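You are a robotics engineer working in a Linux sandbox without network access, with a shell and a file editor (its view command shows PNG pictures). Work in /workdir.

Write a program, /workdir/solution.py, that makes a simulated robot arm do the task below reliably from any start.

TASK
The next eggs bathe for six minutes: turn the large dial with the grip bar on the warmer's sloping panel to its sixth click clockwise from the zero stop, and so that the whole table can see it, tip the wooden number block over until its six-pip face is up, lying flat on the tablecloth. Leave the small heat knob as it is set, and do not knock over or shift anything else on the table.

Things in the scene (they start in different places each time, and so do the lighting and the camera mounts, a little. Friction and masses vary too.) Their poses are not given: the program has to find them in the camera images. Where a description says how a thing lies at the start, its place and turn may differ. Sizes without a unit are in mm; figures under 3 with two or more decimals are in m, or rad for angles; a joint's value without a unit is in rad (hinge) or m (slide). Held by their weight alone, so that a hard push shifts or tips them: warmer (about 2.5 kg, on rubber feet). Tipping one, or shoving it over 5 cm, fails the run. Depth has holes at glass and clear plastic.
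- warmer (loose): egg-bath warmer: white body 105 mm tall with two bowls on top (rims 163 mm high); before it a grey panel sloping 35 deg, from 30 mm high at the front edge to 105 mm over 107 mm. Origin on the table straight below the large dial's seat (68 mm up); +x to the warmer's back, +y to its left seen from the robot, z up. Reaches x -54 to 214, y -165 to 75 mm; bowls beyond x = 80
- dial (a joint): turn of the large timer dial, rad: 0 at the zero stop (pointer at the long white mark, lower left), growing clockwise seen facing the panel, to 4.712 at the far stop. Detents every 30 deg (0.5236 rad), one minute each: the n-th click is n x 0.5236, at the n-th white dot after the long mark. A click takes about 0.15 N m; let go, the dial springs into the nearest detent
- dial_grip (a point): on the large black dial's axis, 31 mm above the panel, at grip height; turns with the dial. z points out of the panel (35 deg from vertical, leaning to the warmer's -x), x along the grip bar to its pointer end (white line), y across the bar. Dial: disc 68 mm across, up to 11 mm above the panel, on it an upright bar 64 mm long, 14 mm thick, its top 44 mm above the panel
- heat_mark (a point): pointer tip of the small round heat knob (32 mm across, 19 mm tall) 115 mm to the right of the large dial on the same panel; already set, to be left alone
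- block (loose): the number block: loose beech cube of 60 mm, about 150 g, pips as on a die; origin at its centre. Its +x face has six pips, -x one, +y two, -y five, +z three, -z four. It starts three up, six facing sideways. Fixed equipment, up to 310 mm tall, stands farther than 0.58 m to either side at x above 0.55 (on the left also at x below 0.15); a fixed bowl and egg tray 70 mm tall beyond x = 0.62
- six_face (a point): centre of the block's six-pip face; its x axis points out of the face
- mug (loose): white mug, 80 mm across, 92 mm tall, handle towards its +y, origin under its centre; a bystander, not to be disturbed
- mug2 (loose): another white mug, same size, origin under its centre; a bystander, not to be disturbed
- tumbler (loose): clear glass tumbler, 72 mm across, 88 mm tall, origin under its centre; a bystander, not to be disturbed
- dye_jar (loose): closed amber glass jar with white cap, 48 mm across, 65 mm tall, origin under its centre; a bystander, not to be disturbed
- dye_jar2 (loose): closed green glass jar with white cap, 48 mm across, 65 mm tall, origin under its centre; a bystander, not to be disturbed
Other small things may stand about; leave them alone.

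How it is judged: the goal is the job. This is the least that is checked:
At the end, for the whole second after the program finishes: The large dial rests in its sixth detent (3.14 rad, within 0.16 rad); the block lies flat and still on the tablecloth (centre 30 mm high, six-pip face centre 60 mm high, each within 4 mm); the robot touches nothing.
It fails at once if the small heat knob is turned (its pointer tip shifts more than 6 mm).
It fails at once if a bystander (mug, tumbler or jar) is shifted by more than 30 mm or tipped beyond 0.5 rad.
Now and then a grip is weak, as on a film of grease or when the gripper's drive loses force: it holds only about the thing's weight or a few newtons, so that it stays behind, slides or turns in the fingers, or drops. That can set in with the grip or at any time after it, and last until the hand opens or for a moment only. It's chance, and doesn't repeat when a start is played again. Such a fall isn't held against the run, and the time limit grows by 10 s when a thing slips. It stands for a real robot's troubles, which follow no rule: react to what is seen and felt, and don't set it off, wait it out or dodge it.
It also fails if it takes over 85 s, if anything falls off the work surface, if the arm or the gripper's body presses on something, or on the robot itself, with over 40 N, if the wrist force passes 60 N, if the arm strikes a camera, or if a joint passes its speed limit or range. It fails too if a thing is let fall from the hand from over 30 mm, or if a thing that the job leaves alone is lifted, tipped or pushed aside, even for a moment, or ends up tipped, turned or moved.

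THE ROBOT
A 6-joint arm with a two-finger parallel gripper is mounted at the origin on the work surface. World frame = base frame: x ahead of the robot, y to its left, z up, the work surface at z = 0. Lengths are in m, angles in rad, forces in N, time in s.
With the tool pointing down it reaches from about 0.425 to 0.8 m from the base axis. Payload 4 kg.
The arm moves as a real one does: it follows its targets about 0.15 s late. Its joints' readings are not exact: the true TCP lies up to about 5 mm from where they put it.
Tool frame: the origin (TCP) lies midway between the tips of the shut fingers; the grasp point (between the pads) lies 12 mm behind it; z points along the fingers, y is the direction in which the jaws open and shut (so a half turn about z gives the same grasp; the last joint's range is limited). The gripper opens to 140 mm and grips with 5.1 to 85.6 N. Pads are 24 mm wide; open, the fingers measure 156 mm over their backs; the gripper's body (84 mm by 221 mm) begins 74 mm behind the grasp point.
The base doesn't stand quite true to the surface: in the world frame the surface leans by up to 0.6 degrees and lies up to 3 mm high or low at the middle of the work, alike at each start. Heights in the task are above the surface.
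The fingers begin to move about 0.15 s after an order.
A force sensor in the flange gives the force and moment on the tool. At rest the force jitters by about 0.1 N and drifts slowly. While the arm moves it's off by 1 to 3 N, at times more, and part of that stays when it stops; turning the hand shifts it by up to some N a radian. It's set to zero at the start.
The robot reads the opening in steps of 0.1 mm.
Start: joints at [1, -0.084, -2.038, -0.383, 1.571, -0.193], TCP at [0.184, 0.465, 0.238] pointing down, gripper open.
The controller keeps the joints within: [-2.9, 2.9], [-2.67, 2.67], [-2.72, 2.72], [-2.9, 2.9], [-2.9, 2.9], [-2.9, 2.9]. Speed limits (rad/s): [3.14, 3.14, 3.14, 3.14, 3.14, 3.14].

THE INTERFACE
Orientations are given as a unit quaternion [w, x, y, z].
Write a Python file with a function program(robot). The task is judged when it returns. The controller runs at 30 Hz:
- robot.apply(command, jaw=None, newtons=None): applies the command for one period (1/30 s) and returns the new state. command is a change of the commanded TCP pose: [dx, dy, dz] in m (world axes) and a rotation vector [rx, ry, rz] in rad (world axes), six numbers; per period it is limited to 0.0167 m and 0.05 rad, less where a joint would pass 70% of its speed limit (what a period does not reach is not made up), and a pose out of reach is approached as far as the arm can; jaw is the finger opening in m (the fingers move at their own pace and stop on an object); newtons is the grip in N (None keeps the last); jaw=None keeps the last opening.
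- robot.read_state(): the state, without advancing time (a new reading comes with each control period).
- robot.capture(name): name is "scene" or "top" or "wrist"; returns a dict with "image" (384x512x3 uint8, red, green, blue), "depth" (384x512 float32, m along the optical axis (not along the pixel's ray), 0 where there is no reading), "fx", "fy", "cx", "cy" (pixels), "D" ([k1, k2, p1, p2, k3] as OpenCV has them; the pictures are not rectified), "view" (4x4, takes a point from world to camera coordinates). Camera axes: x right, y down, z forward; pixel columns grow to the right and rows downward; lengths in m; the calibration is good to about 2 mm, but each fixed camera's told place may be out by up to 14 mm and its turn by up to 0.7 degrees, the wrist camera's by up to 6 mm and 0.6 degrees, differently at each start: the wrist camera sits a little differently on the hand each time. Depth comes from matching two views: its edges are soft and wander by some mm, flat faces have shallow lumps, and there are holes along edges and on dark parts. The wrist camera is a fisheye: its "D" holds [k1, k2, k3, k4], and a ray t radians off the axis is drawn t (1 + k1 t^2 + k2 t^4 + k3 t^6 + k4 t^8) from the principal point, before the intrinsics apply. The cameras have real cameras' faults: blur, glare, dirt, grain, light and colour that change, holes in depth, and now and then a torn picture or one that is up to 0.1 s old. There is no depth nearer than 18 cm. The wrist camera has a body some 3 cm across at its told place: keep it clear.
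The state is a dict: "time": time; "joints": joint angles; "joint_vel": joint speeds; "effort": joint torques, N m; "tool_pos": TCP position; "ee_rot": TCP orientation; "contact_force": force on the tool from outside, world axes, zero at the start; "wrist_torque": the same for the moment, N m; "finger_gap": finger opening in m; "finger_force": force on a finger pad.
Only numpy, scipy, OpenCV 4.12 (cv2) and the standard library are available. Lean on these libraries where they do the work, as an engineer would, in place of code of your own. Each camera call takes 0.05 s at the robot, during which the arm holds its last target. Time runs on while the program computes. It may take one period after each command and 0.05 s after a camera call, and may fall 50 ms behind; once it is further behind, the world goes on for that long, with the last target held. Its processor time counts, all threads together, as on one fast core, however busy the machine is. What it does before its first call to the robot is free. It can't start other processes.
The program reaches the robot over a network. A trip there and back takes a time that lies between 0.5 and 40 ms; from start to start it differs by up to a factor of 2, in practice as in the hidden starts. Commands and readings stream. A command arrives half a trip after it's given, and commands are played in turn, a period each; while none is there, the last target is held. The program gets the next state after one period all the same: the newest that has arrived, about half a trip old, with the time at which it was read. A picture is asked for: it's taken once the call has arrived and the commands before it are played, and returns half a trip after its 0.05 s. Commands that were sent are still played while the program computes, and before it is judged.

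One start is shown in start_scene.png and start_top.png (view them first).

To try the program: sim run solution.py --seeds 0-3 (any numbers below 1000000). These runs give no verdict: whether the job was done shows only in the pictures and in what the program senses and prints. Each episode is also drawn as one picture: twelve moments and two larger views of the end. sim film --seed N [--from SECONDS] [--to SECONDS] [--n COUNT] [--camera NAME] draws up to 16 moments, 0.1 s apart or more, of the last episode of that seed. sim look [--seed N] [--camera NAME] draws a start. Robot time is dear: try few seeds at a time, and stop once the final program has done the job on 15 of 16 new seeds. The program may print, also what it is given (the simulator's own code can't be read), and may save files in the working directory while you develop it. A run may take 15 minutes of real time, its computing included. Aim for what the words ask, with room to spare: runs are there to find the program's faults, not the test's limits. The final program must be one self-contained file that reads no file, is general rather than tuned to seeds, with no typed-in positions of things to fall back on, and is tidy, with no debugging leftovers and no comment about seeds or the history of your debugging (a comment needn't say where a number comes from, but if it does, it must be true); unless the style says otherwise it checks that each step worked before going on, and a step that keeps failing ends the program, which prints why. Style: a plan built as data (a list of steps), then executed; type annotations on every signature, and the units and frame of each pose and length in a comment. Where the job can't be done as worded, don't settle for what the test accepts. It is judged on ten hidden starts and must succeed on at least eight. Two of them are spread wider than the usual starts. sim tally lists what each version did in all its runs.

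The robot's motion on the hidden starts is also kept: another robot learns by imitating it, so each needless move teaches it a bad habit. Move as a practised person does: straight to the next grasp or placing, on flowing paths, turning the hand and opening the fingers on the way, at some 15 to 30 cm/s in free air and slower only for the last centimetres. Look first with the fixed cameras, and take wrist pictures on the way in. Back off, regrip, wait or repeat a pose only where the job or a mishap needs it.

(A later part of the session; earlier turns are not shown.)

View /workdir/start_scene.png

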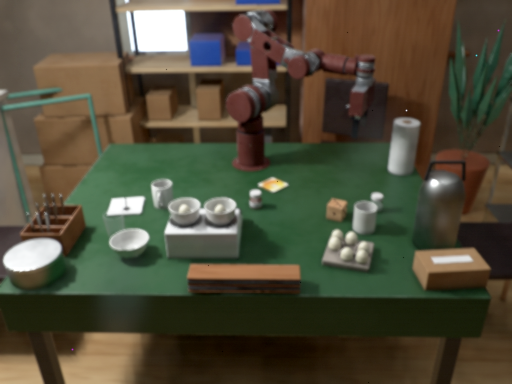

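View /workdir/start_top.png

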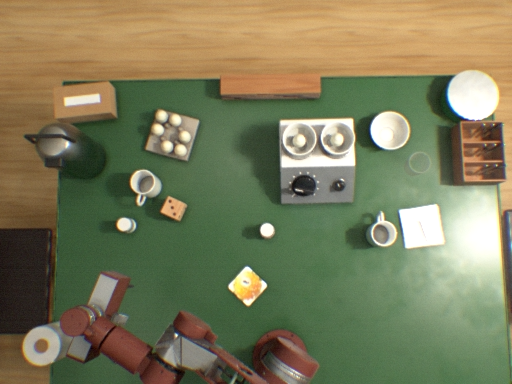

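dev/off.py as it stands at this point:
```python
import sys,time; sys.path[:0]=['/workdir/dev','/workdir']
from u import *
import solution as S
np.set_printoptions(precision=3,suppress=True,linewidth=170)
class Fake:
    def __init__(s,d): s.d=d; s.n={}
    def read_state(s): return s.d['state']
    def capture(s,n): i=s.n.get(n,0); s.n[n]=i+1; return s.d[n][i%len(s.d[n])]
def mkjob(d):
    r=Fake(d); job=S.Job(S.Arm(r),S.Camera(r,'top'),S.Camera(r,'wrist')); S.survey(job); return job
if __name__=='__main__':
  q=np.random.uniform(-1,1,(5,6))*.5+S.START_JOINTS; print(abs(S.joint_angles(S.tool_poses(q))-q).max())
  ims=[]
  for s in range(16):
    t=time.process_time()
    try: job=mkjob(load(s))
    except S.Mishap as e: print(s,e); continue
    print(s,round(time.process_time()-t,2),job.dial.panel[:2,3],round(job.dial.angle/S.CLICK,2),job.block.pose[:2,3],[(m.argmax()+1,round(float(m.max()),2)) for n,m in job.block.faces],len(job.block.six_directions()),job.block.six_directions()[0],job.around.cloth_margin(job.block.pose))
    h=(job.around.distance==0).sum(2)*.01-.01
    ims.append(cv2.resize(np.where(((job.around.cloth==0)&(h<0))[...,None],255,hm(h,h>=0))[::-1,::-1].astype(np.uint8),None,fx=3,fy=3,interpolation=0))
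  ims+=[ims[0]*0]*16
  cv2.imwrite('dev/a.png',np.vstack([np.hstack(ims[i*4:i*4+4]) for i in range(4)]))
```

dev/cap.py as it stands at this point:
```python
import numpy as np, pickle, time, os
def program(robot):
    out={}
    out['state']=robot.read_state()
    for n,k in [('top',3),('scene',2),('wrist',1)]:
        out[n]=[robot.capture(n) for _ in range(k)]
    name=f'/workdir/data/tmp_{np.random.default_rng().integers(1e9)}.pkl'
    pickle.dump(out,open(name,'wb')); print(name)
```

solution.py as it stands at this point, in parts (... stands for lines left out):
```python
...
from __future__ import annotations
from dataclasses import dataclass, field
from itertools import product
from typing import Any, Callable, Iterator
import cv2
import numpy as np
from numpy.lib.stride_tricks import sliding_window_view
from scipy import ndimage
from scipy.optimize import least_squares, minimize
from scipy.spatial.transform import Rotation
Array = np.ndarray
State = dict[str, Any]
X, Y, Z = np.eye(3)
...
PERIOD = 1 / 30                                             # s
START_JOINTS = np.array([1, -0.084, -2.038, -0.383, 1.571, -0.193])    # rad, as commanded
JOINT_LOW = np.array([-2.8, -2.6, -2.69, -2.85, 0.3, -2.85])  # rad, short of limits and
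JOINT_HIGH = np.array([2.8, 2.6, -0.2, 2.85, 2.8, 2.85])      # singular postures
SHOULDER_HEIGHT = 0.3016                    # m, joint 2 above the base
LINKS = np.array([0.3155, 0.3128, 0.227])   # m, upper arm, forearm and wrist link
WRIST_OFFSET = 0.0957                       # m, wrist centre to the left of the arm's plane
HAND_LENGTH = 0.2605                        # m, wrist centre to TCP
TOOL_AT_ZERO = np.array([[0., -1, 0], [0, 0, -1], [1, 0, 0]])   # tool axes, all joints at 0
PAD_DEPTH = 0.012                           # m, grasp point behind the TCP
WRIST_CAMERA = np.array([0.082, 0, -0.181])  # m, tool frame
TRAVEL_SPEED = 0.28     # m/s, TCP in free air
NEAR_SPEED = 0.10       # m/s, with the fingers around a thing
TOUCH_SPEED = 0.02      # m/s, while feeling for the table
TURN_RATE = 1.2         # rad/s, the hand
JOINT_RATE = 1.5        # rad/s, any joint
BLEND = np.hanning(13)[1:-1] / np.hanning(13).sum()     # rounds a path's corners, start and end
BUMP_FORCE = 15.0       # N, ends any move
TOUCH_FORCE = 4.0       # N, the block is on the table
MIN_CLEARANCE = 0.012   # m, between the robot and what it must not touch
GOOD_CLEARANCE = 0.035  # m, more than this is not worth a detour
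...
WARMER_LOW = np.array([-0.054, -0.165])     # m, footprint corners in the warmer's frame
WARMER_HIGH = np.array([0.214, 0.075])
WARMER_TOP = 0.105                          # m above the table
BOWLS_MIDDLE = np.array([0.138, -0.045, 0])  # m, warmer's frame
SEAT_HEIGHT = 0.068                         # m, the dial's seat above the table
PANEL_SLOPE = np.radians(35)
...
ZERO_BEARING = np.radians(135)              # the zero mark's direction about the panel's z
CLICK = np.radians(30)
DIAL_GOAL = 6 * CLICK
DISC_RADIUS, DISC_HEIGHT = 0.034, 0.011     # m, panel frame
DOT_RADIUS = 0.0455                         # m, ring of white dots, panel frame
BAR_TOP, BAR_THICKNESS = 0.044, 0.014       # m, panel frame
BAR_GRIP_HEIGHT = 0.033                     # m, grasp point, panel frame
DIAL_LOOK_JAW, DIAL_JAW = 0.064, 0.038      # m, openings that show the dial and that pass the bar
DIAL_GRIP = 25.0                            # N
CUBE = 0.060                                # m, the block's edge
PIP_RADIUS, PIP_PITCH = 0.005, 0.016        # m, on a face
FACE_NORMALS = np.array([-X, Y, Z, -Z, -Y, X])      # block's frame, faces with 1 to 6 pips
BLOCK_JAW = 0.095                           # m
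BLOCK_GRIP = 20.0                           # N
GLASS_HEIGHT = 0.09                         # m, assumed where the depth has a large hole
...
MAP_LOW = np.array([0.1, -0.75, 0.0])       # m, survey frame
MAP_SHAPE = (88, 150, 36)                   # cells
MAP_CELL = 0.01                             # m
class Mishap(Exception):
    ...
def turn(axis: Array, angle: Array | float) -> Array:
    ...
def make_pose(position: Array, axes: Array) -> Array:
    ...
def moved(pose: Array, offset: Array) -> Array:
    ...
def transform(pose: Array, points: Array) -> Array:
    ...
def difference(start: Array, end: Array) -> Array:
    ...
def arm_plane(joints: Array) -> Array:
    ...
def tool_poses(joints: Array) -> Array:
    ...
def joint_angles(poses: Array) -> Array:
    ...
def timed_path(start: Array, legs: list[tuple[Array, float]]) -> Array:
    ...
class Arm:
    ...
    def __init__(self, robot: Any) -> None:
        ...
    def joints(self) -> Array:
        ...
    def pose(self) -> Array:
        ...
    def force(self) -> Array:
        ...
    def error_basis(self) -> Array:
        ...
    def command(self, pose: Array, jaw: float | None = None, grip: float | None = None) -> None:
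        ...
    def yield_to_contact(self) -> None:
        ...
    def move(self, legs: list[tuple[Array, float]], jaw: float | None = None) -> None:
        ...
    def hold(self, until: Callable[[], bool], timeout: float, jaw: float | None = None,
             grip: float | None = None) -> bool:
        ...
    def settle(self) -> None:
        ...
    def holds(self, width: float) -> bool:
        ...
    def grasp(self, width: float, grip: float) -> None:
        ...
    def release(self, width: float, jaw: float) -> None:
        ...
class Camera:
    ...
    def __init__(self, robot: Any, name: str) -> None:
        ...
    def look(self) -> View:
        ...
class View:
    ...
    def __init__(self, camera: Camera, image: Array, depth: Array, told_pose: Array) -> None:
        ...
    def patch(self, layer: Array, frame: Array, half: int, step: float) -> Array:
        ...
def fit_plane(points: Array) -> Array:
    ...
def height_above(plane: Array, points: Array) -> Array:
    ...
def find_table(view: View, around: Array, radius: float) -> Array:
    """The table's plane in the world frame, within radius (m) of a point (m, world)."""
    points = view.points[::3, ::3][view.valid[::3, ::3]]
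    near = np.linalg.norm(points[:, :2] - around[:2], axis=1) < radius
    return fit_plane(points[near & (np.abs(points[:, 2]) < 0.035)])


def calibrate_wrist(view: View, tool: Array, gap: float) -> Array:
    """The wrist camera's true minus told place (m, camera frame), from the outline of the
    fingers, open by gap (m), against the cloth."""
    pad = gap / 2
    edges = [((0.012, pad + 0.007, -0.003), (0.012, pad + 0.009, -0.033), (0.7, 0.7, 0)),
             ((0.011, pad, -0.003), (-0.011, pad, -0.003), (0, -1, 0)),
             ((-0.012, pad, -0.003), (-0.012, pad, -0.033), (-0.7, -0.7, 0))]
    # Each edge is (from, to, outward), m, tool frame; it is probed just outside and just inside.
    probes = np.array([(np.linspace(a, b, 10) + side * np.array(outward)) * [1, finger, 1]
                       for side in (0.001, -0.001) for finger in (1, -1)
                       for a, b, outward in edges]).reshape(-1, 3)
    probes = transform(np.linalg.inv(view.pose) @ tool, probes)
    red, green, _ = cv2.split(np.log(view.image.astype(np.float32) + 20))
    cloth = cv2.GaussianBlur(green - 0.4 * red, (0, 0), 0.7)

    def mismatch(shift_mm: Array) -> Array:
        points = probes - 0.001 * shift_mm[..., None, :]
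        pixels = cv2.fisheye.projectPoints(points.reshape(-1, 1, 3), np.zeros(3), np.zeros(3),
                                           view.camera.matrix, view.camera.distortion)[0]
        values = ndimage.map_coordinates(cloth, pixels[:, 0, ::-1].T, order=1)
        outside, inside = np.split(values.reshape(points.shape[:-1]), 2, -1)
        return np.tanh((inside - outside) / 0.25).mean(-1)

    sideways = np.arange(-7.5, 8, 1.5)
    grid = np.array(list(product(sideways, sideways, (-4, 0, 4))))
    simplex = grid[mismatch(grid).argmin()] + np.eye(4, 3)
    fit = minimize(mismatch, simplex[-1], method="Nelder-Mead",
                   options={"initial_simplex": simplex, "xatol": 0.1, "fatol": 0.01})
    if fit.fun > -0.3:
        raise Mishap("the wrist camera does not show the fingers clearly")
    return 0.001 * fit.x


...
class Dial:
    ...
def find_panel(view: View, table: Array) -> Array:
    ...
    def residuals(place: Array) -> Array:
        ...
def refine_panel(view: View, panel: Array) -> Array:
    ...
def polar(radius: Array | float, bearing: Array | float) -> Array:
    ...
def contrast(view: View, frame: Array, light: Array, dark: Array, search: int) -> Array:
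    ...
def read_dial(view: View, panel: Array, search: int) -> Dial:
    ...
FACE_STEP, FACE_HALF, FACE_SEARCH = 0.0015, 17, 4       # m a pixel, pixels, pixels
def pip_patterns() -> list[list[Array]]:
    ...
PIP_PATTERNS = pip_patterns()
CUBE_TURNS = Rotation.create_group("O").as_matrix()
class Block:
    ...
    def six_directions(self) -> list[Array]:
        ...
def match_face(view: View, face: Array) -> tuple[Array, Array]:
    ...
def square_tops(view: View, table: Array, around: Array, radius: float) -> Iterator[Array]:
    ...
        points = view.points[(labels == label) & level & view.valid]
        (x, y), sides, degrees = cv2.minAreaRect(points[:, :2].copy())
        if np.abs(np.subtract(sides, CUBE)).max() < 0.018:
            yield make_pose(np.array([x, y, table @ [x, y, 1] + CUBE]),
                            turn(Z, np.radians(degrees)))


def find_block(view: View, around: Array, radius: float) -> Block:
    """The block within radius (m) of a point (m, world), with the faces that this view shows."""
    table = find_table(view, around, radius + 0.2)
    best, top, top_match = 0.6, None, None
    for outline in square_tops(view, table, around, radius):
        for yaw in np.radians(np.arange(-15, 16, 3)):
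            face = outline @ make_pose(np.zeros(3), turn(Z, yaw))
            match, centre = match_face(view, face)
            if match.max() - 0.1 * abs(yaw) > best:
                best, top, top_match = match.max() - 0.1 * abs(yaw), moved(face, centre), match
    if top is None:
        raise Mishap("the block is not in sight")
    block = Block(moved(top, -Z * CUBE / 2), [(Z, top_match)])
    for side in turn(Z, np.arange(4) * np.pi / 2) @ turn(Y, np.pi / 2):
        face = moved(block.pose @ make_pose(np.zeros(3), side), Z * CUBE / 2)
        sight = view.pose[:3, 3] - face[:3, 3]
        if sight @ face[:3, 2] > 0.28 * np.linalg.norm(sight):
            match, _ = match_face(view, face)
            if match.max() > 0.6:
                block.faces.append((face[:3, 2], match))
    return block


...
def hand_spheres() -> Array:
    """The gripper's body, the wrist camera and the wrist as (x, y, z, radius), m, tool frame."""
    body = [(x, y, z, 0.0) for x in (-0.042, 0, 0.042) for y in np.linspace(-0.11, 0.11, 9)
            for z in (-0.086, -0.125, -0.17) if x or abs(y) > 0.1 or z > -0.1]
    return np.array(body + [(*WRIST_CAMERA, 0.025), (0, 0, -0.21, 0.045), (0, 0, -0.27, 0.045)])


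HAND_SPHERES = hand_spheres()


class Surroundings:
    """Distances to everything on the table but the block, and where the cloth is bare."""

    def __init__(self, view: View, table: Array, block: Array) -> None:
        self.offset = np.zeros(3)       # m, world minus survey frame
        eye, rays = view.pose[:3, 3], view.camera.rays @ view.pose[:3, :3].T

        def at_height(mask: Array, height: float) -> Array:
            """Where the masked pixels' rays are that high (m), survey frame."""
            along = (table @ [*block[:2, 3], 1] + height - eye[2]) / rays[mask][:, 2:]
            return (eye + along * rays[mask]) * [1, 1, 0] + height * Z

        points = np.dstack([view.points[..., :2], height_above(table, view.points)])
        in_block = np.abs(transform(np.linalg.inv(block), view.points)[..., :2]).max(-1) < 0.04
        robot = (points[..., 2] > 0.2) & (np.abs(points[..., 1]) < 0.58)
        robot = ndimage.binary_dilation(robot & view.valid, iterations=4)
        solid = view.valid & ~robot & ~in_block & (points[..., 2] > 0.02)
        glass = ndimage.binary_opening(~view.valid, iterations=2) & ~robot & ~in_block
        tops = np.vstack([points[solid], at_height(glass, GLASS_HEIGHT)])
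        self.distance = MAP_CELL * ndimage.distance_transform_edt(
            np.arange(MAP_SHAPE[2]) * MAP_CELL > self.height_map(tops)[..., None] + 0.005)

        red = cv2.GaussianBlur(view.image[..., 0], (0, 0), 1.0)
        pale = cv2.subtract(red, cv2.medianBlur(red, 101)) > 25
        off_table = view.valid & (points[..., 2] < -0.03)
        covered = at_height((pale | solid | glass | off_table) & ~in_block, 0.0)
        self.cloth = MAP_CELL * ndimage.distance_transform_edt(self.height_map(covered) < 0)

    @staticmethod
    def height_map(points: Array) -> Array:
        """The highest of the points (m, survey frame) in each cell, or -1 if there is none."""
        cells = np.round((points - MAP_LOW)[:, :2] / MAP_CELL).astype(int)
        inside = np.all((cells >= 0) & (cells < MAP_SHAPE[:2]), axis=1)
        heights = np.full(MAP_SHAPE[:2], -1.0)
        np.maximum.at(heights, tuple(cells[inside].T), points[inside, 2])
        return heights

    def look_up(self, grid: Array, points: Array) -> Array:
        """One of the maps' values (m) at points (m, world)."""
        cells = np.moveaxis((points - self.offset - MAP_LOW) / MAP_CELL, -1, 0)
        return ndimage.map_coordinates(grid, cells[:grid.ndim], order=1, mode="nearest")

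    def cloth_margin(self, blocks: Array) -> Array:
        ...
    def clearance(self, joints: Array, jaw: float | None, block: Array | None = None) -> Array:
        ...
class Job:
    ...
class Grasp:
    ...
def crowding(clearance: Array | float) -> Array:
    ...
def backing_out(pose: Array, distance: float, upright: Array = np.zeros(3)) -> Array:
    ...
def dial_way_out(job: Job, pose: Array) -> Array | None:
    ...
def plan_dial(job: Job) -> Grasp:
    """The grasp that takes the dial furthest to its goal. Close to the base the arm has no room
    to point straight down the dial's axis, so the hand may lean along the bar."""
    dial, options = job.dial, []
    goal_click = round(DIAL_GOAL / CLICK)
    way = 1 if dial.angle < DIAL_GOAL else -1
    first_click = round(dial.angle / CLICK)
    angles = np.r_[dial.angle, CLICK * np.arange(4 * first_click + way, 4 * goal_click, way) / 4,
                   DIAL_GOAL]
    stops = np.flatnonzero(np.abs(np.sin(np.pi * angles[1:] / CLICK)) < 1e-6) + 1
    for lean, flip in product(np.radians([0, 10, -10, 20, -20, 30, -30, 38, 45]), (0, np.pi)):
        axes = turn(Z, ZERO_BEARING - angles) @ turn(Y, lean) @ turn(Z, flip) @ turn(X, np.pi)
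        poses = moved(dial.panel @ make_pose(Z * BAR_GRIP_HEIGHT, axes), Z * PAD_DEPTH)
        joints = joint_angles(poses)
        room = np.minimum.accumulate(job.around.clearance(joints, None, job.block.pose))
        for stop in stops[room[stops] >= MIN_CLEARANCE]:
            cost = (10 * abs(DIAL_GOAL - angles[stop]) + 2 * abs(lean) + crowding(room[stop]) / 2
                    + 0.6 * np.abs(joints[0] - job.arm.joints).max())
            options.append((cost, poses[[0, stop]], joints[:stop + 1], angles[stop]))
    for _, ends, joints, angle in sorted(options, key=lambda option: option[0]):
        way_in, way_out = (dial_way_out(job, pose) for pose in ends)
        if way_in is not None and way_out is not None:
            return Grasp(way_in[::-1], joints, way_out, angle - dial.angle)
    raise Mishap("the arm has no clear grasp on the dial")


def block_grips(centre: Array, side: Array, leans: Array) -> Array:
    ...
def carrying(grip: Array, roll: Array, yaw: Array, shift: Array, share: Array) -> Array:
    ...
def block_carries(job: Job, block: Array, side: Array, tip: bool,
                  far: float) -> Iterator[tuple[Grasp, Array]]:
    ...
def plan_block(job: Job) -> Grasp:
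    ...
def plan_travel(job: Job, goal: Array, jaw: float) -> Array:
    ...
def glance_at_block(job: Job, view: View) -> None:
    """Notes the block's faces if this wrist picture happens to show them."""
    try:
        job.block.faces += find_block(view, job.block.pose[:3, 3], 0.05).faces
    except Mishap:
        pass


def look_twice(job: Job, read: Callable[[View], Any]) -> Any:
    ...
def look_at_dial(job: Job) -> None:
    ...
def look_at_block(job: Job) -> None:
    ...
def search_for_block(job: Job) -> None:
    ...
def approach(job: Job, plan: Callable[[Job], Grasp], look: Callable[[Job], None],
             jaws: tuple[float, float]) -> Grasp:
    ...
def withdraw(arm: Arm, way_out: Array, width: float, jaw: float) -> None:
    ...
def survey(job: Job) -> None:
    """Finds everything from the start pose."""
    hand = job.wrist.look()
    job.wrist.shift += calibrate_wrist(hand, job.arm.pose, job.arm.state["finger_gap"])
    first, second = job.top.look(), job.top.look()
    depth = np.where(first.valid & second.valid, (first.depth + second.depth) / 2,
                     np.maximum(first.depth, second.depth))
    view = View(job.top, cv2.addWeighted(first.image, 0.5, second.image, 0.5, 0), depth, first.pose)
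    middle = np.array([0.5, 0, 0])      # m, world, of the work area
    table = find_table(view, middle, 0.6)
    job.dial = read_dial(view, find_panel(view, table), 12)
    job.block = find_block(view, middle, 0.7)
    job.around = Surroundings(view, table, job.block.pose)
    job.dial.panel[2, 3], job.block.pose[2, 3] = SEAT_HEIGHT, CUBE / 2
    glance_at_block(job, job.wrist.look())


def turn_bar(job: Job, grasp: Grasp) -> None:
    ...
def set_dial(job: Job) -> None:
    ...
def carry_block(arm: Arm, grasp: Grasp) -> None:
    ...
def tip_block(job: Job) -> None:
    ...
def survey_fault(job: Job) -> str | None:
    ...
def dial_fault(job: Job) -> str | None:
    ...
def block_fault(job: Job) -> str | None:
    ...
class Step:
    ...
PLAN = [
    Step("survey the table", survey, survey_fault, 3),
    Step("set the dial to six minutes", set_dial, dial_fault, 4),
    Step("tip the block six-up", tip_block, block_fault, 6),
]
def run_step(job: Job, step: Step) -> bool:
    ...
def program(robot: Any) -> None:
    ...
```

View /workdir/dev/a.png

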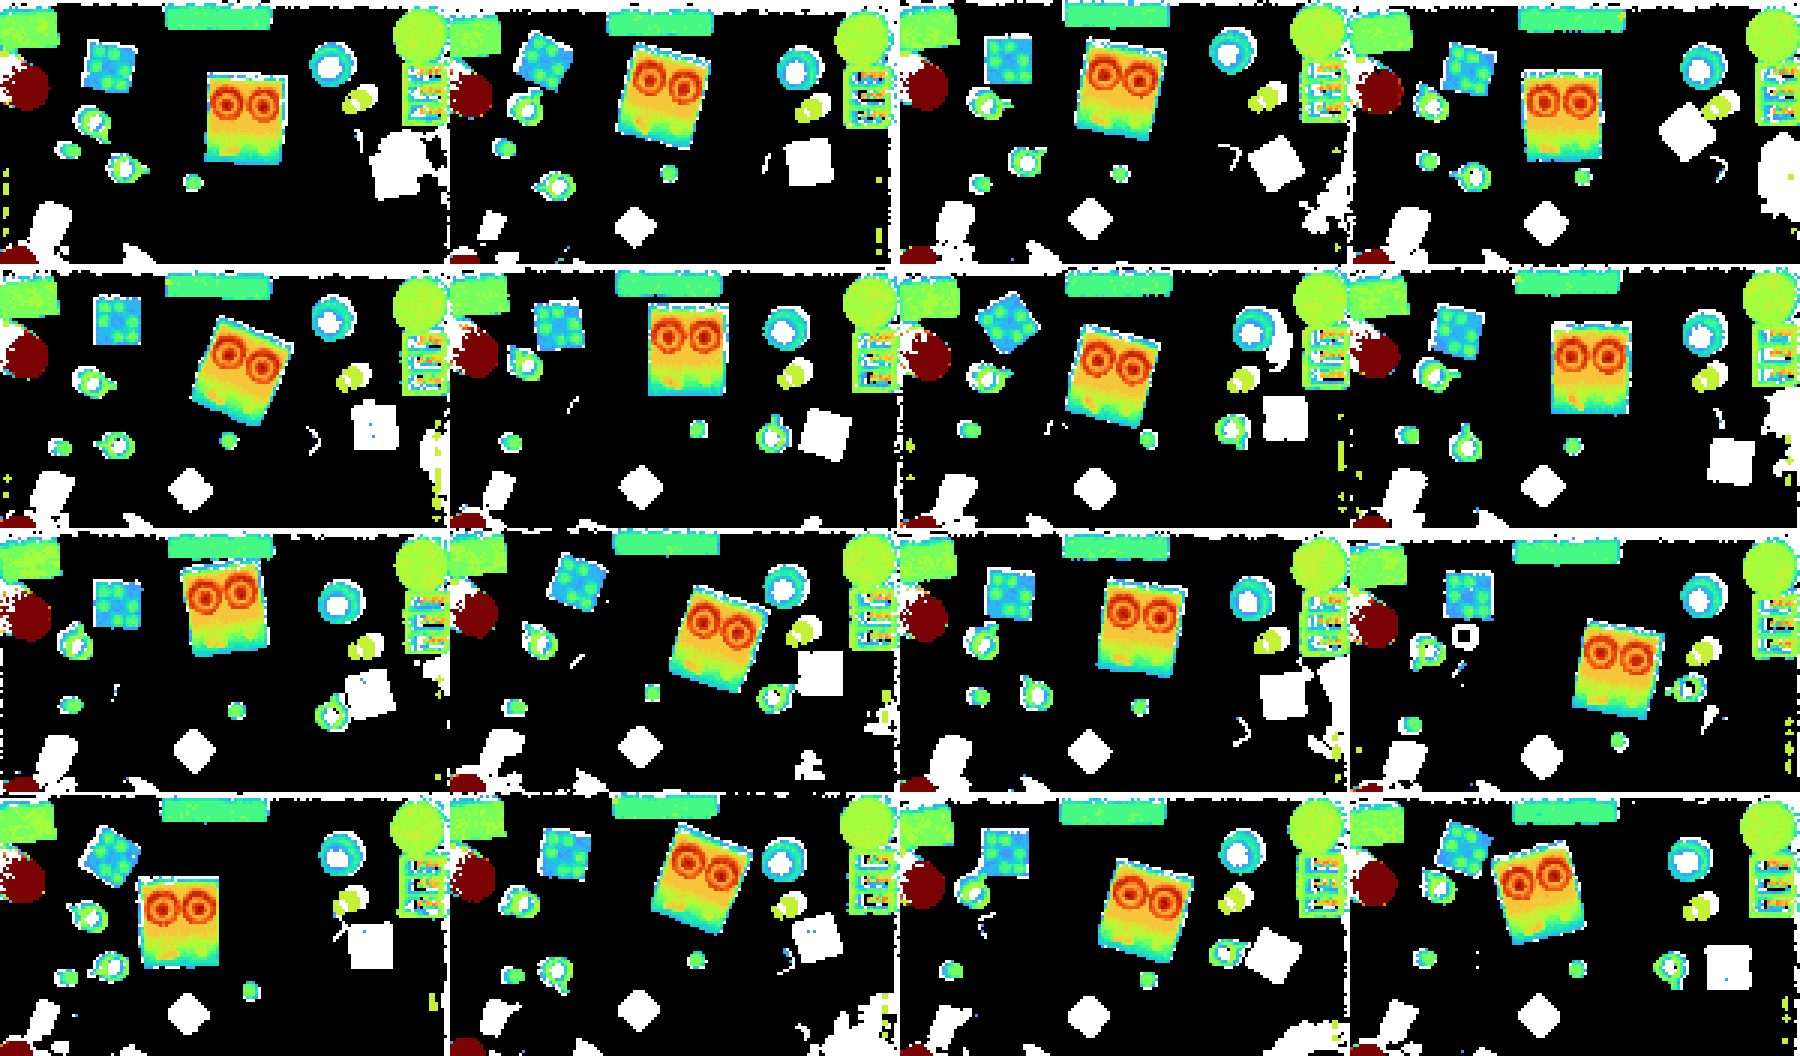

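```bash
cd /workdir; python3 - <<'E'
s=open('solution.py').read()
a=s.index("        eye, rays = view.pose"); b=s.index("    @staticmethod\n    def height_map")
s=s[:a]+'''        points = np.dstack([view.points[..., :2], height_above(table, view.points)])
        reach = np.abs(transform(np.linalg.inv(block), view.points)[..., :2]).max(-1)
        others = ~ndimage.binary_dilation(view.valid & (reach < 0.6 * CUBE), iterations=3)
        robot = view.valid & (points[..., 2] > 0.2) & (np.abs(points[..., 1]) < 0.58)
        others &= ~ndimage.binary_dilation(robot, iterations=4)
        solid = others & view.valid & (points[..., 2] > 0.02)
        holes = others & ndimage.binary_opening(~view.valid, iterations=2)
        eye, rays = view.pose[:3, 3], view.camera.rays[holes] @ view.pose[:3, :3].T
        glass = eye + rays * (GLASS_HEIGHT - eye[2]) / rays[:, 2:]
        heights = self.height_map(np.vstack([points[solid], glass]))

        # Thin rims read too low, so each small thing counts a little taller than its peak.
        things, count = ndimage.label(heights > 0)
        peaks = ndimage.maximum(heights, things, np.arange(count + 1))[things]
        heights = np.where((things > 0) & (peaks < WARMER_TOP), peaks + 0.005, heights)
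        free = np.arange(MAP_SHAPE[2]) * MAP_CELL > heights[..., None] + MAP_CELL / 2
        self.distance = MAP_CELL * ndimage.distance_transform_edt(free)

        # Flat things such as a napkin show only by being paler than the cloth.
        red = cv2.GaussianBlur(view.image[..., 0], (0, 0), 1.0)
        pale = cv2.subtract(red, cv2.medianBlur(red, 101)) > 25
        bare = (heights < 0) & (self.height_map(points[pale & others & view.valid]) < -0.5)
        self.cloth = MAP_CELL * ndimage.distance_transform_edt(bare)

'''+s[b:]
s=s.replace('''    goal_click = round(DIAL_GOAL / CLICK)
    way = 1 if dial.angle < DIAL_GOAL else -1
    first_click = round(dial.angle / CLICK)
    angles = np.r_[dial.angle, CLICK * np.arange(4 * first_click + way, 4 * goal_click, way) / 4,
                   DIAL_GOAL]
    stops = np.flatnonzero(np.abs(np.sin(np.pi * angles[1:] / CLICK)) < 1e-6) + 1
''','''    step = np.copysign(CLICK / 4, dial.angle - DIAL_GOAL)
    angles = np.r_[dial.angle, np.arange(DIAL_GOAL, dial.angle, step)[::-1]]
    stops = np.arange(len(angles) - 1, 0, -4)       # the detents on the way
''')
open('solution.py','w').write(s)
E
cat > dev/plan.py <<'E'
from off import *
import copy
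def info(job,g,jaw):
    P=S.tool_poses(g.work[[0,-1]]); return f"tilt {np.degrees(np.arccos(-P[:,2,2])).round()} q6 {g.work[[0,-1],5]} shift {np.linalg.norm((S.moved(P[1],-S.Z*.012)-S.moved(P[0],-S.Z*.012))[:2,3]):.3f} clr {job.around.clearance(np.vstack([g.way_in,g.work,g.way_out]),jaw).min():.3f}"
def trav(job,g,jaw):
    w=S.plan_travel(job,g.way_in[0],jaw); p=S.timed_path(job.arm.joints,[(w,S.TRAVEL_SPEED)]); z=S.tool_poses(p)[:,2,3]
    return f"travel {len(p)/30:.1f}s zmax {z.max():.2f} clr {job.around.clearance(p,jaw,job.block.pose).min():.3f}"
for s in map(int,sys.argv[1:] or range(16)):
    job=mkjob(load(s)); print(s,job.dial.panel[:2,3],job.around.cloth_margin(job.block.pose).round(3))
    try:
      while abs(job.dial.angle-S.DIAL_GOAL)>.01:
        t=time.process_time(); g=S.plan_dial(job); t=time.process_time()-t
        print('   dial',round(t,2),round(g.sweep/S.CLICK,1),info(job,g,None),trav(job,g,.064)); job.dial.angle+=g.sweep; job.arm.target=S.tool_poses(g.way_out)[-1]
    except S.Mishap as e: print('   dial',e)
    for k in range(4):
        six=S.turn(S.Z,k*np.pi/2)@job.block.pose[:3,0]; job.block.six_directions=lambda:[six]
        t=time.process_time()
        try: g=S.plan_block(job); print('   block',round(time.process_time()-t,2),round(np.degrees(np.arctan2(six[1],six[0]))),info(job,g,.095),trav(job,g,.095))
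        except S.Mishap as e: print('   block',six,e)
E
python3 dev/plan.py
```

```text
0 [ 0.491 -0.022] 0.022
   dial 0.01 5.0 tilt [35. 35.] q6 [-2.074  0.548] shift 0.000 clr 0.017 travel 2.5s zmax 0.24 clr 0.046
   block 0.01 14 tilt [25. 65.] q6 [-0.893 -1.276] shift 0.000 clr 0.015 travel 2.0s zmax 0.22 clr 0.029
   block 0.01 104 tilt [35. 55.] q6 [0.537 1.017] shift 0.000 clr 0.030 travel 1.9s zmax 0.21 clr 0.025
   block 0.01 -166 tilt [55. 35.] q6 [1.858 2.305] shift 0.040 clr 0.028 travel 2.3s zmax 0.19 clr 0.024
   block 0.05 -76 tilt [0. 0.] q6 [2.068 2.006] shift 0.050 clr 0.051 travel 2.1s zmax 0.18 clr 0.033
1 [0.574 0.099] 0.072
   dial 0.01 2.9 tilt [35. 35.] q6 [-0.464  1.078] shift 0.000 clr 0.040 travel 2.4s zmax 0.24 clr 0.040
   block 0.01 76 tilt [45. 45.] q6 [1.35  0.637] shift 0.000 clr 0.053 travel 1.6s zmax 0.14 clr 0.024
   block 0.01 166 tilt [25. 65.] q6 [2.564 2.638] shift 0.040 clr 0.023 travel 2.3s zmax 0.15 clr 0.029
   block 0.01 -104 tilt [45. 45.] q6 [0.637 1.35 ] shift 0.000 clr 0.053 travel 2.9s zmax 0.22 clr 0.023
   block 0.01 -14 tilt [35. 55.] q6 [-0.326 -1.682] shift 0.000 clr 0.038 travel 2.5s zmax 0.23 clr 0.025
2 [0.591 0.073] 0.053
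   dial 0.01 4.1 tilt [35. 35.] q6 [-1.178  0.949] shift 0.000 clr 0.036 travel 2.5s zmax 0.24 clr 0.040
   block 0.01 66 tilt [45. 45.] q6 [1.479 0.753] shift 0.000 clr 0.053 travel 1.8s zmax 0.16 clr 0.024
   block 0.01 156 tilt [35. 55.] q6 [-0.43  -0.545] shift 0.000 clr 0.032 travel 1.9s zmax 0.16 clr 0.025
   block 0.01 -114 tilt [45. 45.] q6 [0.753 1.479] shift 0.000 clr 0.053 travel 2.7s zmax 0.23 clr 0.024
   block 0.01 -24 tilt [25. 65.] q6 [-0.293 -1.454] shift 0.000 clr 0.023 travel 2.5s zmax 0.25 clr 0.029
3 [0.498 0.078] 0.028
   dial 0.01 4.0 tilt [35. 35.] q6 [-1.378  0.726] shift 0.000 clr 0.028 travel 2.2s zmax 0.24 clr 0.042
   block 0.01 58 tilt [45. 45.] q6 [1.363 0.729] shift 0.000 clr 0.034 travel 2.2s zmax 0.16 clr 0.024
   block 0.01 148 tilt [35. 55.] q6 [-0.477  0.474] shift 0.000 clr 0.035 travel 2.4s zmax 0.17 clr 0.025
   block 0.01 -122 tilt [45. 45.] q6 [0.729 1.363] shift 0.000 clr 0.034 travel 2.7s zmax 0.18 clr 0.024
   block 0.01 -32 tilt [35. 55.] q6 [-0.293 -1.426] shift 0.000 clr 0.027 travel 2.8s zmax 0.19 clr 0.025
4 [0.546 0.021] 0.117
   dial 0.01 4.0 tilt [35. 35.] q6 [-0.987  1.087] shift 0.000 clr 0.021 travel 2.6s zmax 0.24 clr 0.041
   block 0.01 40 tilt [45. 45.] q6 [2.115 1.114] shift 0.000 clr 0.035 travel 2.0s zmax 0.18 clr 0.024
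   block 0.04 130 tilt [0. 0.] q6 [1.626 1.975] shift 0.000 clr 0.094 travel 1.6s zmax 0.15 clr 0.035
   block 0.01 -140 tilt [45. 45.] q6 [1.114 2.115] shift 0.000 clr 0.035 travel 2.2s zmax 0.19 clr 0.024
   block 0.01 -50 tilt [35. 55.] q6 [ 0.035 -1.981] shift 0.000 clr 0.036 travel 2.4s zmax 0.22 clr 0.025
5 [0.596 0.004] 0.156
   dial 0.01 3.5 tilt [35. 35.] q6 [-1.191  0.625] shift 0.000 clr 0.026 travel 2.8s zmax 0.24 clr 0.031
   block 0.01 55 tilt [45. 45.] q6 [2.814 2.02 ] shift 0.000 clr 0.039 travel 2.6s zmax 0.18 clr 0.015
   block 0.01 145 tilt [45. 45.] q6 [1.179 0.596] shift 0.000 clr 0.051 travel 1.7s zmax 0.17 clr 0.024
   block 0.01 -125 tilt [35. 55.] q6 [-0.664 -0.488] shift 0.040 clr 0.020 travel 1.8s zmax 0.15 clr 0.025
   block 0.01 -35 tilt [45. 45.] q6 [0.596 1.179] shift 0.000 clr 0.051 travel 2.2s zmax 0.17 clr 0.024
6 [0.522 0.102] 0.051
   dial 0.01 3.0 tilt [35. 35.] q6 [-0.491  1.102] shift 0.000 clr 0.046 travel 2.3s zmax 0.24 clr 0.036
   block 0.02 71 tilt [45. 45.] q6 [-0.555 -0.889] shift 0.120 clr 0.013 travel 2.8s zmax 0.17 clr 0.024
   block 0.01 161 tilt [45. 45.] q6 [0.725 0.433] shift 0.089 clr 0.019 travel 1.2s zmax 0.18 clr 0.019
   block 0.03 -109 tilt [0. 0.] q6 [2.169 2.271] shift 0.050 clr 0.016 travel 1.4s zmax 0.14 clr 0.035
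   block 0.01 -19 tilt [25. 65.] q6 [0.448 2.034] shift 0.000 clr 0.023 travel 1.9s zmax 0.18 clr 0.029
7 [ 0.533 -0.01 ] 0.022
   dial 0.01 3.1 tilt [29. 29.] q6 [-0.978  0.476] shift 0.000 clr 0.032 travel 2.6s zmax 0.24 clr 0.035
   block 0.01 20 tilt [25. 65.] q6 [-1.096 -1.798] shift 0.000 clr 0.018 travel 1.9s zmax 0.15 clr 0.029
   block 0.01 110 tilt [35. 55.] q6 [0.304 0.771] shift 0.000 clr 0.025 travel 1.8s zmax 0.16 clr 0.025
   block 0.01 -160 tilt [45. 45.] q6 [1.557 2.528] shift 0.089 clr 0.038 travel 2.1s zmax 0.15 clr 0.022
   block 0.04 -70 tilt [0. 0.] q6 [1.855 2.553] shift 0.000 clr 0.048 travel 2.1s zmax 0.15 clr 0.031
8 [0.611 0.026] 0.118
   dial 0.01 4.0 tilt [35. 35.] q6 [-1.593  0.502] shift 0.000 clr 0.061 travel 2.7s zmax 0.24 clr 0.041
   block 0.01 80 tilt [35. 55.] q6 [-0.642 -1.181] shift 0.000 clr 0.020 travel 2.5s zmax 0.18 clr 0.025
   block 0.01 170 tilt [45. 45.] q6 [0.741 0.355] shift 0.000 clr 0.028 travel 1.8s zmax 0.18 clr 0.024
   block 0.01 -100 tilt [45. 45.] q6 [1.983 2.318] shift 0.000 clr 0.037 travel 1.6s zmax 0.14 clr 0.024
   block 0.01 -10 tilt [45. 45.] q6 [0.355 0.741] shift 0.000 clr 0.028 travel 2.3s zmax 0.17 clr 0.024
9 [ 0.529 -0.072] 0.079
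   dial 0.01 4.0 tilt [35. 35.] q6 [-1.316  0.803] shift 0.000 clr 0.024 travel 2.9s zmax 0.24 clr 0.029
   block 0.01 42 tilt [25. 65.] q6 [-0.288 -2.539] shift 0.000 clr 0.023 travel 2.4s zmax 0.17 clr 0.029
   block 0.05 132 tilt [0. 0.] q6 [-0.372 -0.721] shift 0.000 clr 0.068 travel 2.0s zmax 0.16 clr 0.029
   block 0.01 -138 tilt [35. 55.] q6 [-0.413 -0.243] shift 0.126 clr 0.035 travel 1.8s zmax 0.16 clr 0.025
   block 0.01 -48 tilt [45. 45.] q6 [0.771 1.539] shift 0.040 clr 0.035 travel 2.2s zmax 0.17 clr 0.024
10 [0.557 0.002] 0.082
   dial 0.01 4.0 tilt [35. 35.] q6 [-1.364  0.743] shift 0.000 clr 0.020 travel 2.7s zmax 0.24 clr 0.034
   block 0.01 34 tilt [45. 45.] q6 [1.932 0.954] shift 0.000 clr 0.053 travel 2.0s zmax 0.14 clr 0.024
   block 0.06 124 tilt [0. 0.] q6 [1.469 2.167] shift 0.000 clr 0.104 travel 2.0s zmax 0.14 clr 0.035
   block 0.01 -146 tilt [45. 45.] q6 [0.954 1.932] shift 0.000 clr 0.053 travel 2.3s zmax 0.16 clr 0.024
   block 0.01 -56 tilt [45. 45.] q6 [-0.052  1.208] shift 0.000 clr 0.053 travel 2.7s zmax 0.18 clr 0.024
11 [ 0.421 -0.082] 0.048
   dial the arm has no clear grasp on the dial
   block 0.01 52 tilt [25. 65.] q6 [-0.342 -1.519] shift 0.000 clr 0.023 travel 1.7s zmax 0.24 clr 0.029
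   block 0.01 142 tilt [45. 45.] q6 [-1.774 -2.087] shift 0.000 clr 0.013 travel 1.6s zmax 0.24 clr 0.024
   block 0.01 -128 tilt [35. 55.] q6 [-0.488 -0.067] shift 0.113 clr 0.025 travel 1.8s zmax 0.24 clr 0.025
   block 0.01 -38 tilt [45. 45.] q6 [0.718 0.877] shift 0.000 clr 0.025 travel 2.0s zmax 0.25 clr 0.024
12 [0.45  0.185] 0.02
   dial 0.01 5.1 tilt [35. 35.] q6 [-1.655  1.011] shift 0.000 clr 0.029 travel 1.8s zmax 0.24 clr 0.044
   block 0.03 42 tilt [20. 20.] q6 [0.108 0.177] shift 0.050 clr 0.037 travel 2.4s zmax 0.18 clr 0.030
   block 0.06 132 tilt [20. 20.] q6 [0.108 0.43 ] shift 0.050 clr 0.037 travel 2.4s zmax 0.18 clr 0.030
   block 0.03 -138 tilt [20. 20.] q6 [0.108 0.045] shift 0.050 clr 0.037 travel 2.4s zmax 0.18 clr 0.030
   block 0.04 -48 tilt [20. 20.] q6 [0.108 0.116] shift 0.071 clr 0.037 travel 2.4s zmax 0.18 clr 0.030
13 [ 0.609 -0.013] 0.042
   dial 0.01 5.0 tilt [35. 35.] q6 [-1.644  0.995] shift 0.000 clr 0.042 travel 2.8s zmax 0.24 clr 0.043
   block 0.01 35 tilt [25. 65.] q6 [-1.278 -2.289] shift 0.000 clr 0.023 travel 2.1s zmax 0.17 clr 0.029
   block 0.01 125 tilt [35. 55.] q6 [0.086 0.15 ] shift 0.040 clr 0.035 travel 1.8s zmax 0.16 clr 0.025
   block 0.01 -145 tilt [45. 45.] q6 [1.208 1.148] shift 0.000 clr 0.027 travel 2.1s zmax 0.16 clr 0.024
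   block 0.01 -55 tilt [25. 65.] q6 [ 0.058 -2.02 ] shift 0.000 clr 0.016 travel 2.2s zmax 0.18 clr 0.029
14 [ 0.502 -0.002] 0.05
   dial 0.01 5.1 tilt [35. 35.] q6 [-1.772  0.883] shift 0.000 clr 0.031 travel 2.5s zmax 0.24 clr 0.046
   block 0.03 20 tilt [0. 0.] q6 [0.204 0.137] shift 0.050 clr 0.040 travel 2.0s zmax 0.17 clr 0.035
   block 0.02 110 tilt [0. 0.] q6 [ 0.204 -0.145] shift 0.000 clr 0.040 travel 2.0s zmax 0.17 clr 0.035
   block 0.01 -160 tilt [35. 55.] q6 [0.213 1.043] shift 0.057 clr 0.014 travel 2.0s zmax 0.18 clr 0.025
   block 0.01 -70 tilt [45. 45.] q6 [1.477 1.792] shift 0.040 clr 0.020 travel 1.8s zmax 0.15 clr 0.024
15 [0.539 0.135] 0.053
   dial 0.01 5.0 tilt [35. 35.] q6 [-2.049  0.576] shift 0.000 clr 0.041 travel 2.3s zmax 0.24 clr 0.036
   block 0.01 87 tilt [45. 45.] q6 [2.462 1.936] shift 0.080 clr 0.026 travel 2.2s zmax 0.17 clr 0.024
   block 0.01 177 tilt [35. 55.] q6 [0.529 0.25 ] shift 0.089 clr 0.028 travel 1.1s zmax 0.15 clr 0.025
   block 0.03 -93 tilt [0. 0.] q6 [2.025 1.676] shift 0.000 clr 0.032 travel 1.5s zmax 0.14 clr 0.035
   block 0.01 -3 tilt [25. 65.] q6 [0.343 1.65 ] shift 0.000 clr 0.017 travel 1.9s zmax 0.17 clr 0.029
```

```bash
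cd /workdir; cat > dev/s11.py <<'E'
from off import *
from solution import turn,X,Y,Z,moved,make_pose
job=mkjob(load(11)); d=job.dial
for dx in (0,.015):
  job.around.offset[0]=dx; P=d.panel.copy(); P[0,3]+=dx
  angles=np.arange(0,6.1,.5)*S.CLICK
  for lean in(-45,-38,-30,30,38,45,52):
    for flip in(0,np.pi):
        axes = turn(Z, S.ZERO_BEARING - angles) @ turn(Y, np.radians(lean)) @ turn(Z, flip) @ turn(X, np.pi)
        q=S.joint_angles(moved(P @ make_pose(Z * .033, axes), Z * .012))
        print(dx,lean,round(flip),(job.around.clearance(q,None)*1e3).round().astype(int), (S.arm_plane(q)[:,1,0]*1e3).round().astype(int)[::2],q[::4,5].round(1), q[2,2:4])
E
python3 dev/s11.py
```

```bash
cd /workdir; cat > dev/wrap.py <<'E'

# ---- development recorder
import pickle as _p, time as _t, traceback as _tb
class _Rec:
    def __init__(s,r): s.r=r; s.log=[]; s.caps=[]; s.job=None
    def read_state(s): s.s0=s.r.read_state(); return s.s0
    def apply(s,c,jaw=None,newtons=None):
        st=s.r.apply(c,jaw=jaw,newtons=newtons); s.log.append((st,s.job.arm.target.copy(),s.job.arm.force.copy(),jaw)); return st
    def capture(s,n):
        c=s.r.capture(n); s.caps.append((n,c,s.job.arm.state,len(s.log))); return c
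def _wrap(name,fmt):
    f=globals()[name]
    def g(*a,**k):
        try: r=f(*a,**k)
        except Mishap as e: print('   ',name,'MISHAP',e); raise
        print('   ',f'{_rec.job.arm.state["time"]:.1f}',len(_rec.caps)-1,name,fmt(r)); return r
    globals()[name]=g
np.set_printoptions(precision=4,suppress=True,linewidth=170)
_wrap('read_dial',lambda d:f'{d.panel[:3,3]} n {d.panel[:3,2]} click {d.angle/CLICK:.2f}')
_wrap('find_block',lambda b:f'{b.pose[:3,3]} yaw {np.degrees(np.arctan2(b.pose[1,0],b.pose[0,0]))%90:.0f} '+' '.join(f'{m.argmax()+1}:{m.max():.2f}' for n,m in b.faces))
_gi=lambda g:f'tilt {np.degrees(np.arccos(-tool_poses(g.work[[0,-1]])[:,2,2])).round()} q6 {g.work[[0,-1],5].round(2)} sweep {g.sweep/CLICK:.1f} to {tool_poses(g.work[-1:])[0,:2,3]}'
_wrap('plan_dial',_gi); _wrap('plan_block',_gi); _wrap('calibrate_wrist',str)
def program(robot):
    global _rec
    _rec=r=_Rec(robot); r.job=job=Job(Arm(r),Camera(r,'top'),Camera(r,'wrist'))
    try:
        for step in PLAN:
            if not run_step(job,step): print('STOPPED'); break
    except Exception: print(_tb.format_exc())
    name=f'/workdir/data/tmp_{np.random.default_rng().integers(1e9)}.pkl'
    _p.dump((r.s0,r.log,r.caps),open(name,'wb')); print(name)
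E
cat > dev/go.sh <<'E'
cd /workdir; cat solution.py dev/wrap.py > dev/rec.py; sim run dev/rec.py --seeds $1 > dev/log.txt
python3 - <<'F'
import re,os
t=open('/workdir/dev/log.txt').read()
for b in re.split(r'(?m)^(?=seed \d+:)',t):
    m=re.match(r'seed (\d+):.*?(/workdir/data/tmp_\d+.pkl)',b,re.S)
    if m: os.rename(m[2],f'/workdir/data/run{m[1]}.pkl')
F
grep -v tmp_ dev/log.txt; cat dev/log.txt >> dev/all.txt
E
bash dev/go.sh 0-1
```

```text
0 -45 0 [-1000 -1000 -1000 -1000 -1000 -1000 -1000 -1000 -1000 -1000 -1000 -1000 -1000] [202 163  94   2  68 103 137] [-3.1 -2.6 -0.5  0.7] [-2.598 -0.699]
0 -45 3 [   32    24     5 -1000 -1000 -1000 -1000 -1000 -1000 -1000 -1000 -1000 -1000] [202 163  94   2  68 103 137] [ 0.   0.5  2.7 -2.5] [-2.598 -0.699]
0 -38 0 [-1000 -1000 -1000 -1000 -1000 -1000 -1000 -1000 -1000 -1000 -1000 -1000 -1000] [166 127  65   5  43  82 111] [-3.1 -2.4 -0.6  0.7] [-2.729 -1.06 ]
0 -38 3 [   42    23 -1000 -1000 -1000 -1000 -1000 -1000 -1000 -1000 -1000 -1000 -1000] [166 127  65   5  43  82 111] [ 0.1  0.7  2.6 -2.5] [-2.729 -1.06 ]
0 -30 0 [-1000 -1000 -1000 -1000 -1000 -1000 -1000 -1000 -1000 -1000 -1000 -1000 -1000] [130  96  47  13  31  64  88] [-3.  -2.2 -0.6  0.7] [-2.832 -1.598]
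0 -30 3 [-1000 -1000 -1000 -1000 -1000 -1000 -1000 -1000 -1000 -1000 -1000 -1000 -1000] [130  96  47  13  31  64  88] [ 0.2  0.9  2.5 -2.5] [-2.832 -1.598]
0 30 0 [-1000 -1000 -1000    -6     3 -1000 -1000    33    39    42    40    34 -1000] [ 88  98 113 134 148 148 130] [-2.5 -1.2 -0.4  0.2] [-2.418 -3.061]
0 30 3 [-1000 -1000 -1000    -6     3 -1000 -1000    33    39 -1000 -1000 -1000 -1000] [ 88  98 113 134 148 148 130] [ 0.7  1.9  2.7 -3. ] [-2.418 -3.061]
0 38 0 [-1000 -1000 -1000     8    20    37    52    58    55    59    52    40    42] [111 113 130 162 182 184 166] [-2.5 -1.1 -0.4  0.1] [-2.345 -2.979]
0 38 3 [-1000 -1000 -1000     8    20    37    52    58    55 -1000 -1000 -1000 -1000] [111 113 130 162 182 184 166] [ 0.7  2.1  2.8 -3.1] [-2.345 -2.979]
0 45 0 [-1000 -1000 -1000    19    38    44    41    48    46    53    48    32    32] [137 125 148 190 215 218 202] [-2.5 -0.9 -0.3  0. ] [-2.281 -2.894]
0 45 3 [-1000 -1000 -1000    19    38    44    41    48    46 -1000 -1000 -1000 -1000] [137 125 148 190 215 218 202] [ 0.7  2.2  2.8 -3.1] [-2.281 -2.894]
0 52 0 [-1000 -1000     4    32    41    36    31    38    37    43    39    24    23] [171 137 169 222 250 256 241] [-2.5 -0.8 -0.3 -0. ] [-2.221 -2.799]
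0 52 3 [-1000 -1000     4    32    41    36    31    38 -1000 -1000 -1000 -1000 -1000] [171 137 169 222 250 256 241] [0.6 2.3 2.9 3.1] [-2.221 -2.799]
0.015 -45 0 [-1000 -1000 -1000     0 -1000 -1000 -1000 -1000 -1000 -1000 -1000 -1000 -1000] [215 173 101  25  93 121 152] [-3.1 -2.6 -0.4  0.7] [-2.569 -0.758]
0.015 -45 3 [   32    24     5     0 -1000 -1000 -1000 -1000 -1000 -1000 -1000 -1000 -1000] [215 173 101  25  93 121 152] [ 0.   0.6  2.7 -2.5] [-2.569 -0.758]
0.015 -38 0 [-1000 -1000 -1000 -1000 -1000 -1000 -1000 -1000 -1000 -1000 -1000 -1000 -1000] [180 139  76  29  67 100 126] [-3.  -2.3 -0.5  0.7] [-2.693 -1.125]
0.015 -38 3 [   42    23 -1000 -1000 -1000 -1000 -1000 -1000 -1000 -1000 -1000 -1000 -1000] [180 139  76  29  67 100 126] [ 0.1  0.8  2.6 -2.5] [-2.693 -1.125]
0.015 -30 0 [-1000 -1000 -1000 -1000 -1000 -1000 -1000 -1000 -1000 -1000 -1000 -1000 -1000] [145 109  62  34  54  82 104] [-3.  -2.1 -0.6  0.7] [-2.786 -1.635]
0.015 -30 3 [   36 -1000 -1000 -1000 -1000 -1000 -1000 -1000 -1000 -1000 -1000 -1000 -1000] [145 109  62  34  54  82 104] [ 0.2  1.   2.6 -2.5] [-2.786 -1.635]
0.015 30 0 [-1000 -1000 -1000     9    18    29    40    48    54    57    55    48    36] [104 113 128 150 164 163 145] [-2.5 -1.2 -0.4  0.2] [-2.395 -2.987]
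0.015 30 3 [-1000 -1000 -1000     9    18    29    40    48    54 -1000 -1000 -1000 -1000] [104 113 128 150 164 163 145] [ 0.7  1.9  2.7 -3. ] [-2.395 -2.987]
0.015 38 0 [-1000 -1000 -1000    23    35    52    52    58    55    59    52    40    42] [126 128 145 177 197 198 180] [-2.5 -1.1 -0.3  0.1] [-2.32  -2.912]
0.015 38 3 [-1000 -1000 -1000    23    35    52    52    58    55 -1000 -1000 -1000 -1000] [126 128 145 177 197 198 180] [ 0.7  2.1  2.8 -3. ] [-2.32  -2.912]
0.015 45 0 [-1000 -1000     3    34    50    44    41    48    46    53    48    32    32] [152 141 163 205 230 233 215] [-2.5 -0.9 -0.3  0. ] [-2.253 -2.834]
0.015 45 3 [-1000 -1000     3    34    50    44    41    48    46 -1000 -1000 -1000 -1000] [152 141 163 205 230 233 215] [ 0.7  2.2  2.8 -3.1] [-2.253 -2.834]
0.015 52 0 [-1000 -1000     2    42    41    36    31    38    37    43    39    24    23] [186 153 184 237 265 270 254] [-2.5 -0.8 -0.3 -0. ] [-2.189 -2.746]
0.015 52 3 [-1000 -1000     2    42    41    36    31    38 -1000 -1000 -1000 -1000 -1000] [186 153 184 237 265 270 254] [0.6 2.3 2.9 3.1] [-2.189 -2.746]
```

```text
seed 0: ran (6.01 s, 0.12 s of it while the program computed)
  peaks (forces smoothed over 0.04 s; joint_speed as a share of its limit): {'wrist_N': 44.79, 'joint_speed': 0.52}
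  printed:
        0.0 0 calibrate_wrist [-0.0017 -0.0029  0.0003]
        0.0 2 read_dial [ 0.4909 -0.0222  0.0752] n [-0.573   0.0264  0.8192] click 1.01
        0.0 2 find_block [ 0.4959 -0.4077  0.0347] yaw 13 3:0.97
        find_block MISHAP too little depth in the picture
    0.0 s, survey the table: done
        0.0 3 plan_dial tilt [35. 35.] q6 [-2.07  0.54] sweep 5.0 to [ 0.4789 -0.0217]
        find_block MISHAP too little depth in the picture
        3.1 5 read_dial [ 0.4886 -0.0106  0.0747] n [-0.5675  0.0181  0.8232] click 0.59
        3.1 5 plan_dial tilt [35. 35.] q6 [-2.28  0.55] sweep 5.4 to [ 0.4767 -0.0102]
    4.4 s, set the dial to six minutes, try 1: the hand bumped into something
        4.4 5 plan_dial tilt [35. 35.] q6 [-2.28  0.55] sweep 5.4 to [ 0.4767 -0.0102]
    4.5 s, set the dial to six minutes, try 2: the hand bumped into something
        4.5 5 plan_dial tilt [35. 35.] q6 [-2.28  0.55] sweep 5.4 to [ 0.4767 -0.0102]
    4.6 s, set the dial to six minutes, try 3: the hand bumped into something
        4.6 5 plan_dial tilt [35. 35.] q6 [-2.28  0.55] sweep 5.4 to [ 0.4767 -0.0102]
    4.7 s, set the dial to six minutes, try 4: the hand bumped into something
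    STOPPED
seed 1: ran (15.01 s, 0.12 s of it while the program computed)
  peaks (forces smoothed over 0.04 s; joint_speed as a share of its limit): {'wrist_N': 10.03, 'joint_speed': 0.46}
  printed:
        0.0 0 calibrate_wrist [ 0.0037 -0.0021  0.0002]
        0.0 2 read_dial [0.5745 0.0993 0.0677] n [-0.5554  0.1431  0.8192] click 3.06
        0.0 2 find_block [ 0.436  -0.2651  0.0273] yaw 75 3:0.96
        find_block MISHAP too little depth in the picture
    0.0 s, survey the table: done
        0.0 3 plan_dial tilt [35. 35.] q6 [-0.46  1.08] sweep 2.9 to [0.5629 0.1023]
        find_block MISHAP too little depth in the picture
        3.0 5 read_dial [0.5855 0.0821 0.0699] n [-0.5545  0.1357  0.821 ] click 3.22
        3.0 5 plan_dial tilt [35. 35.] q6 [-0.43  1.03] sweep 2.8 to [0.5739 0.085 ]
        find_block MISHAP the block is not in sight
        7.1 7 read_dial [0.5879 0.0791 0.0723] n [-0.5569  0.1341  0.8197] click 5.99
    7.1 s, set the dial to six minutes: done
        7.1 7 plan_block tilt [45. 45.] q6 [1.35 0.66] sweep 0.0 to [ 0.4515 -0.2771]
        9.0 8 find_block [ 0.4506 -0.2891  0.0325] yaw 76 3:0.97 6:0.95
        9.0 8 plan_block tilt [45. 45.] q6 [1.32 0.64] sweep 0.0 to [ 0.4527 -0.2809]
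        13.7 9 find_block [ 0.451  -0.2895  0.0334] yaw 77 6:0.97 3:0.95
    13.7 s, tip the block six-up: done
seed 0 drawn, picture: /workdir/pics/film_21_0.png
seed 1 drawn, picture: /workdir/pics/film_21_1.png
2 run
```

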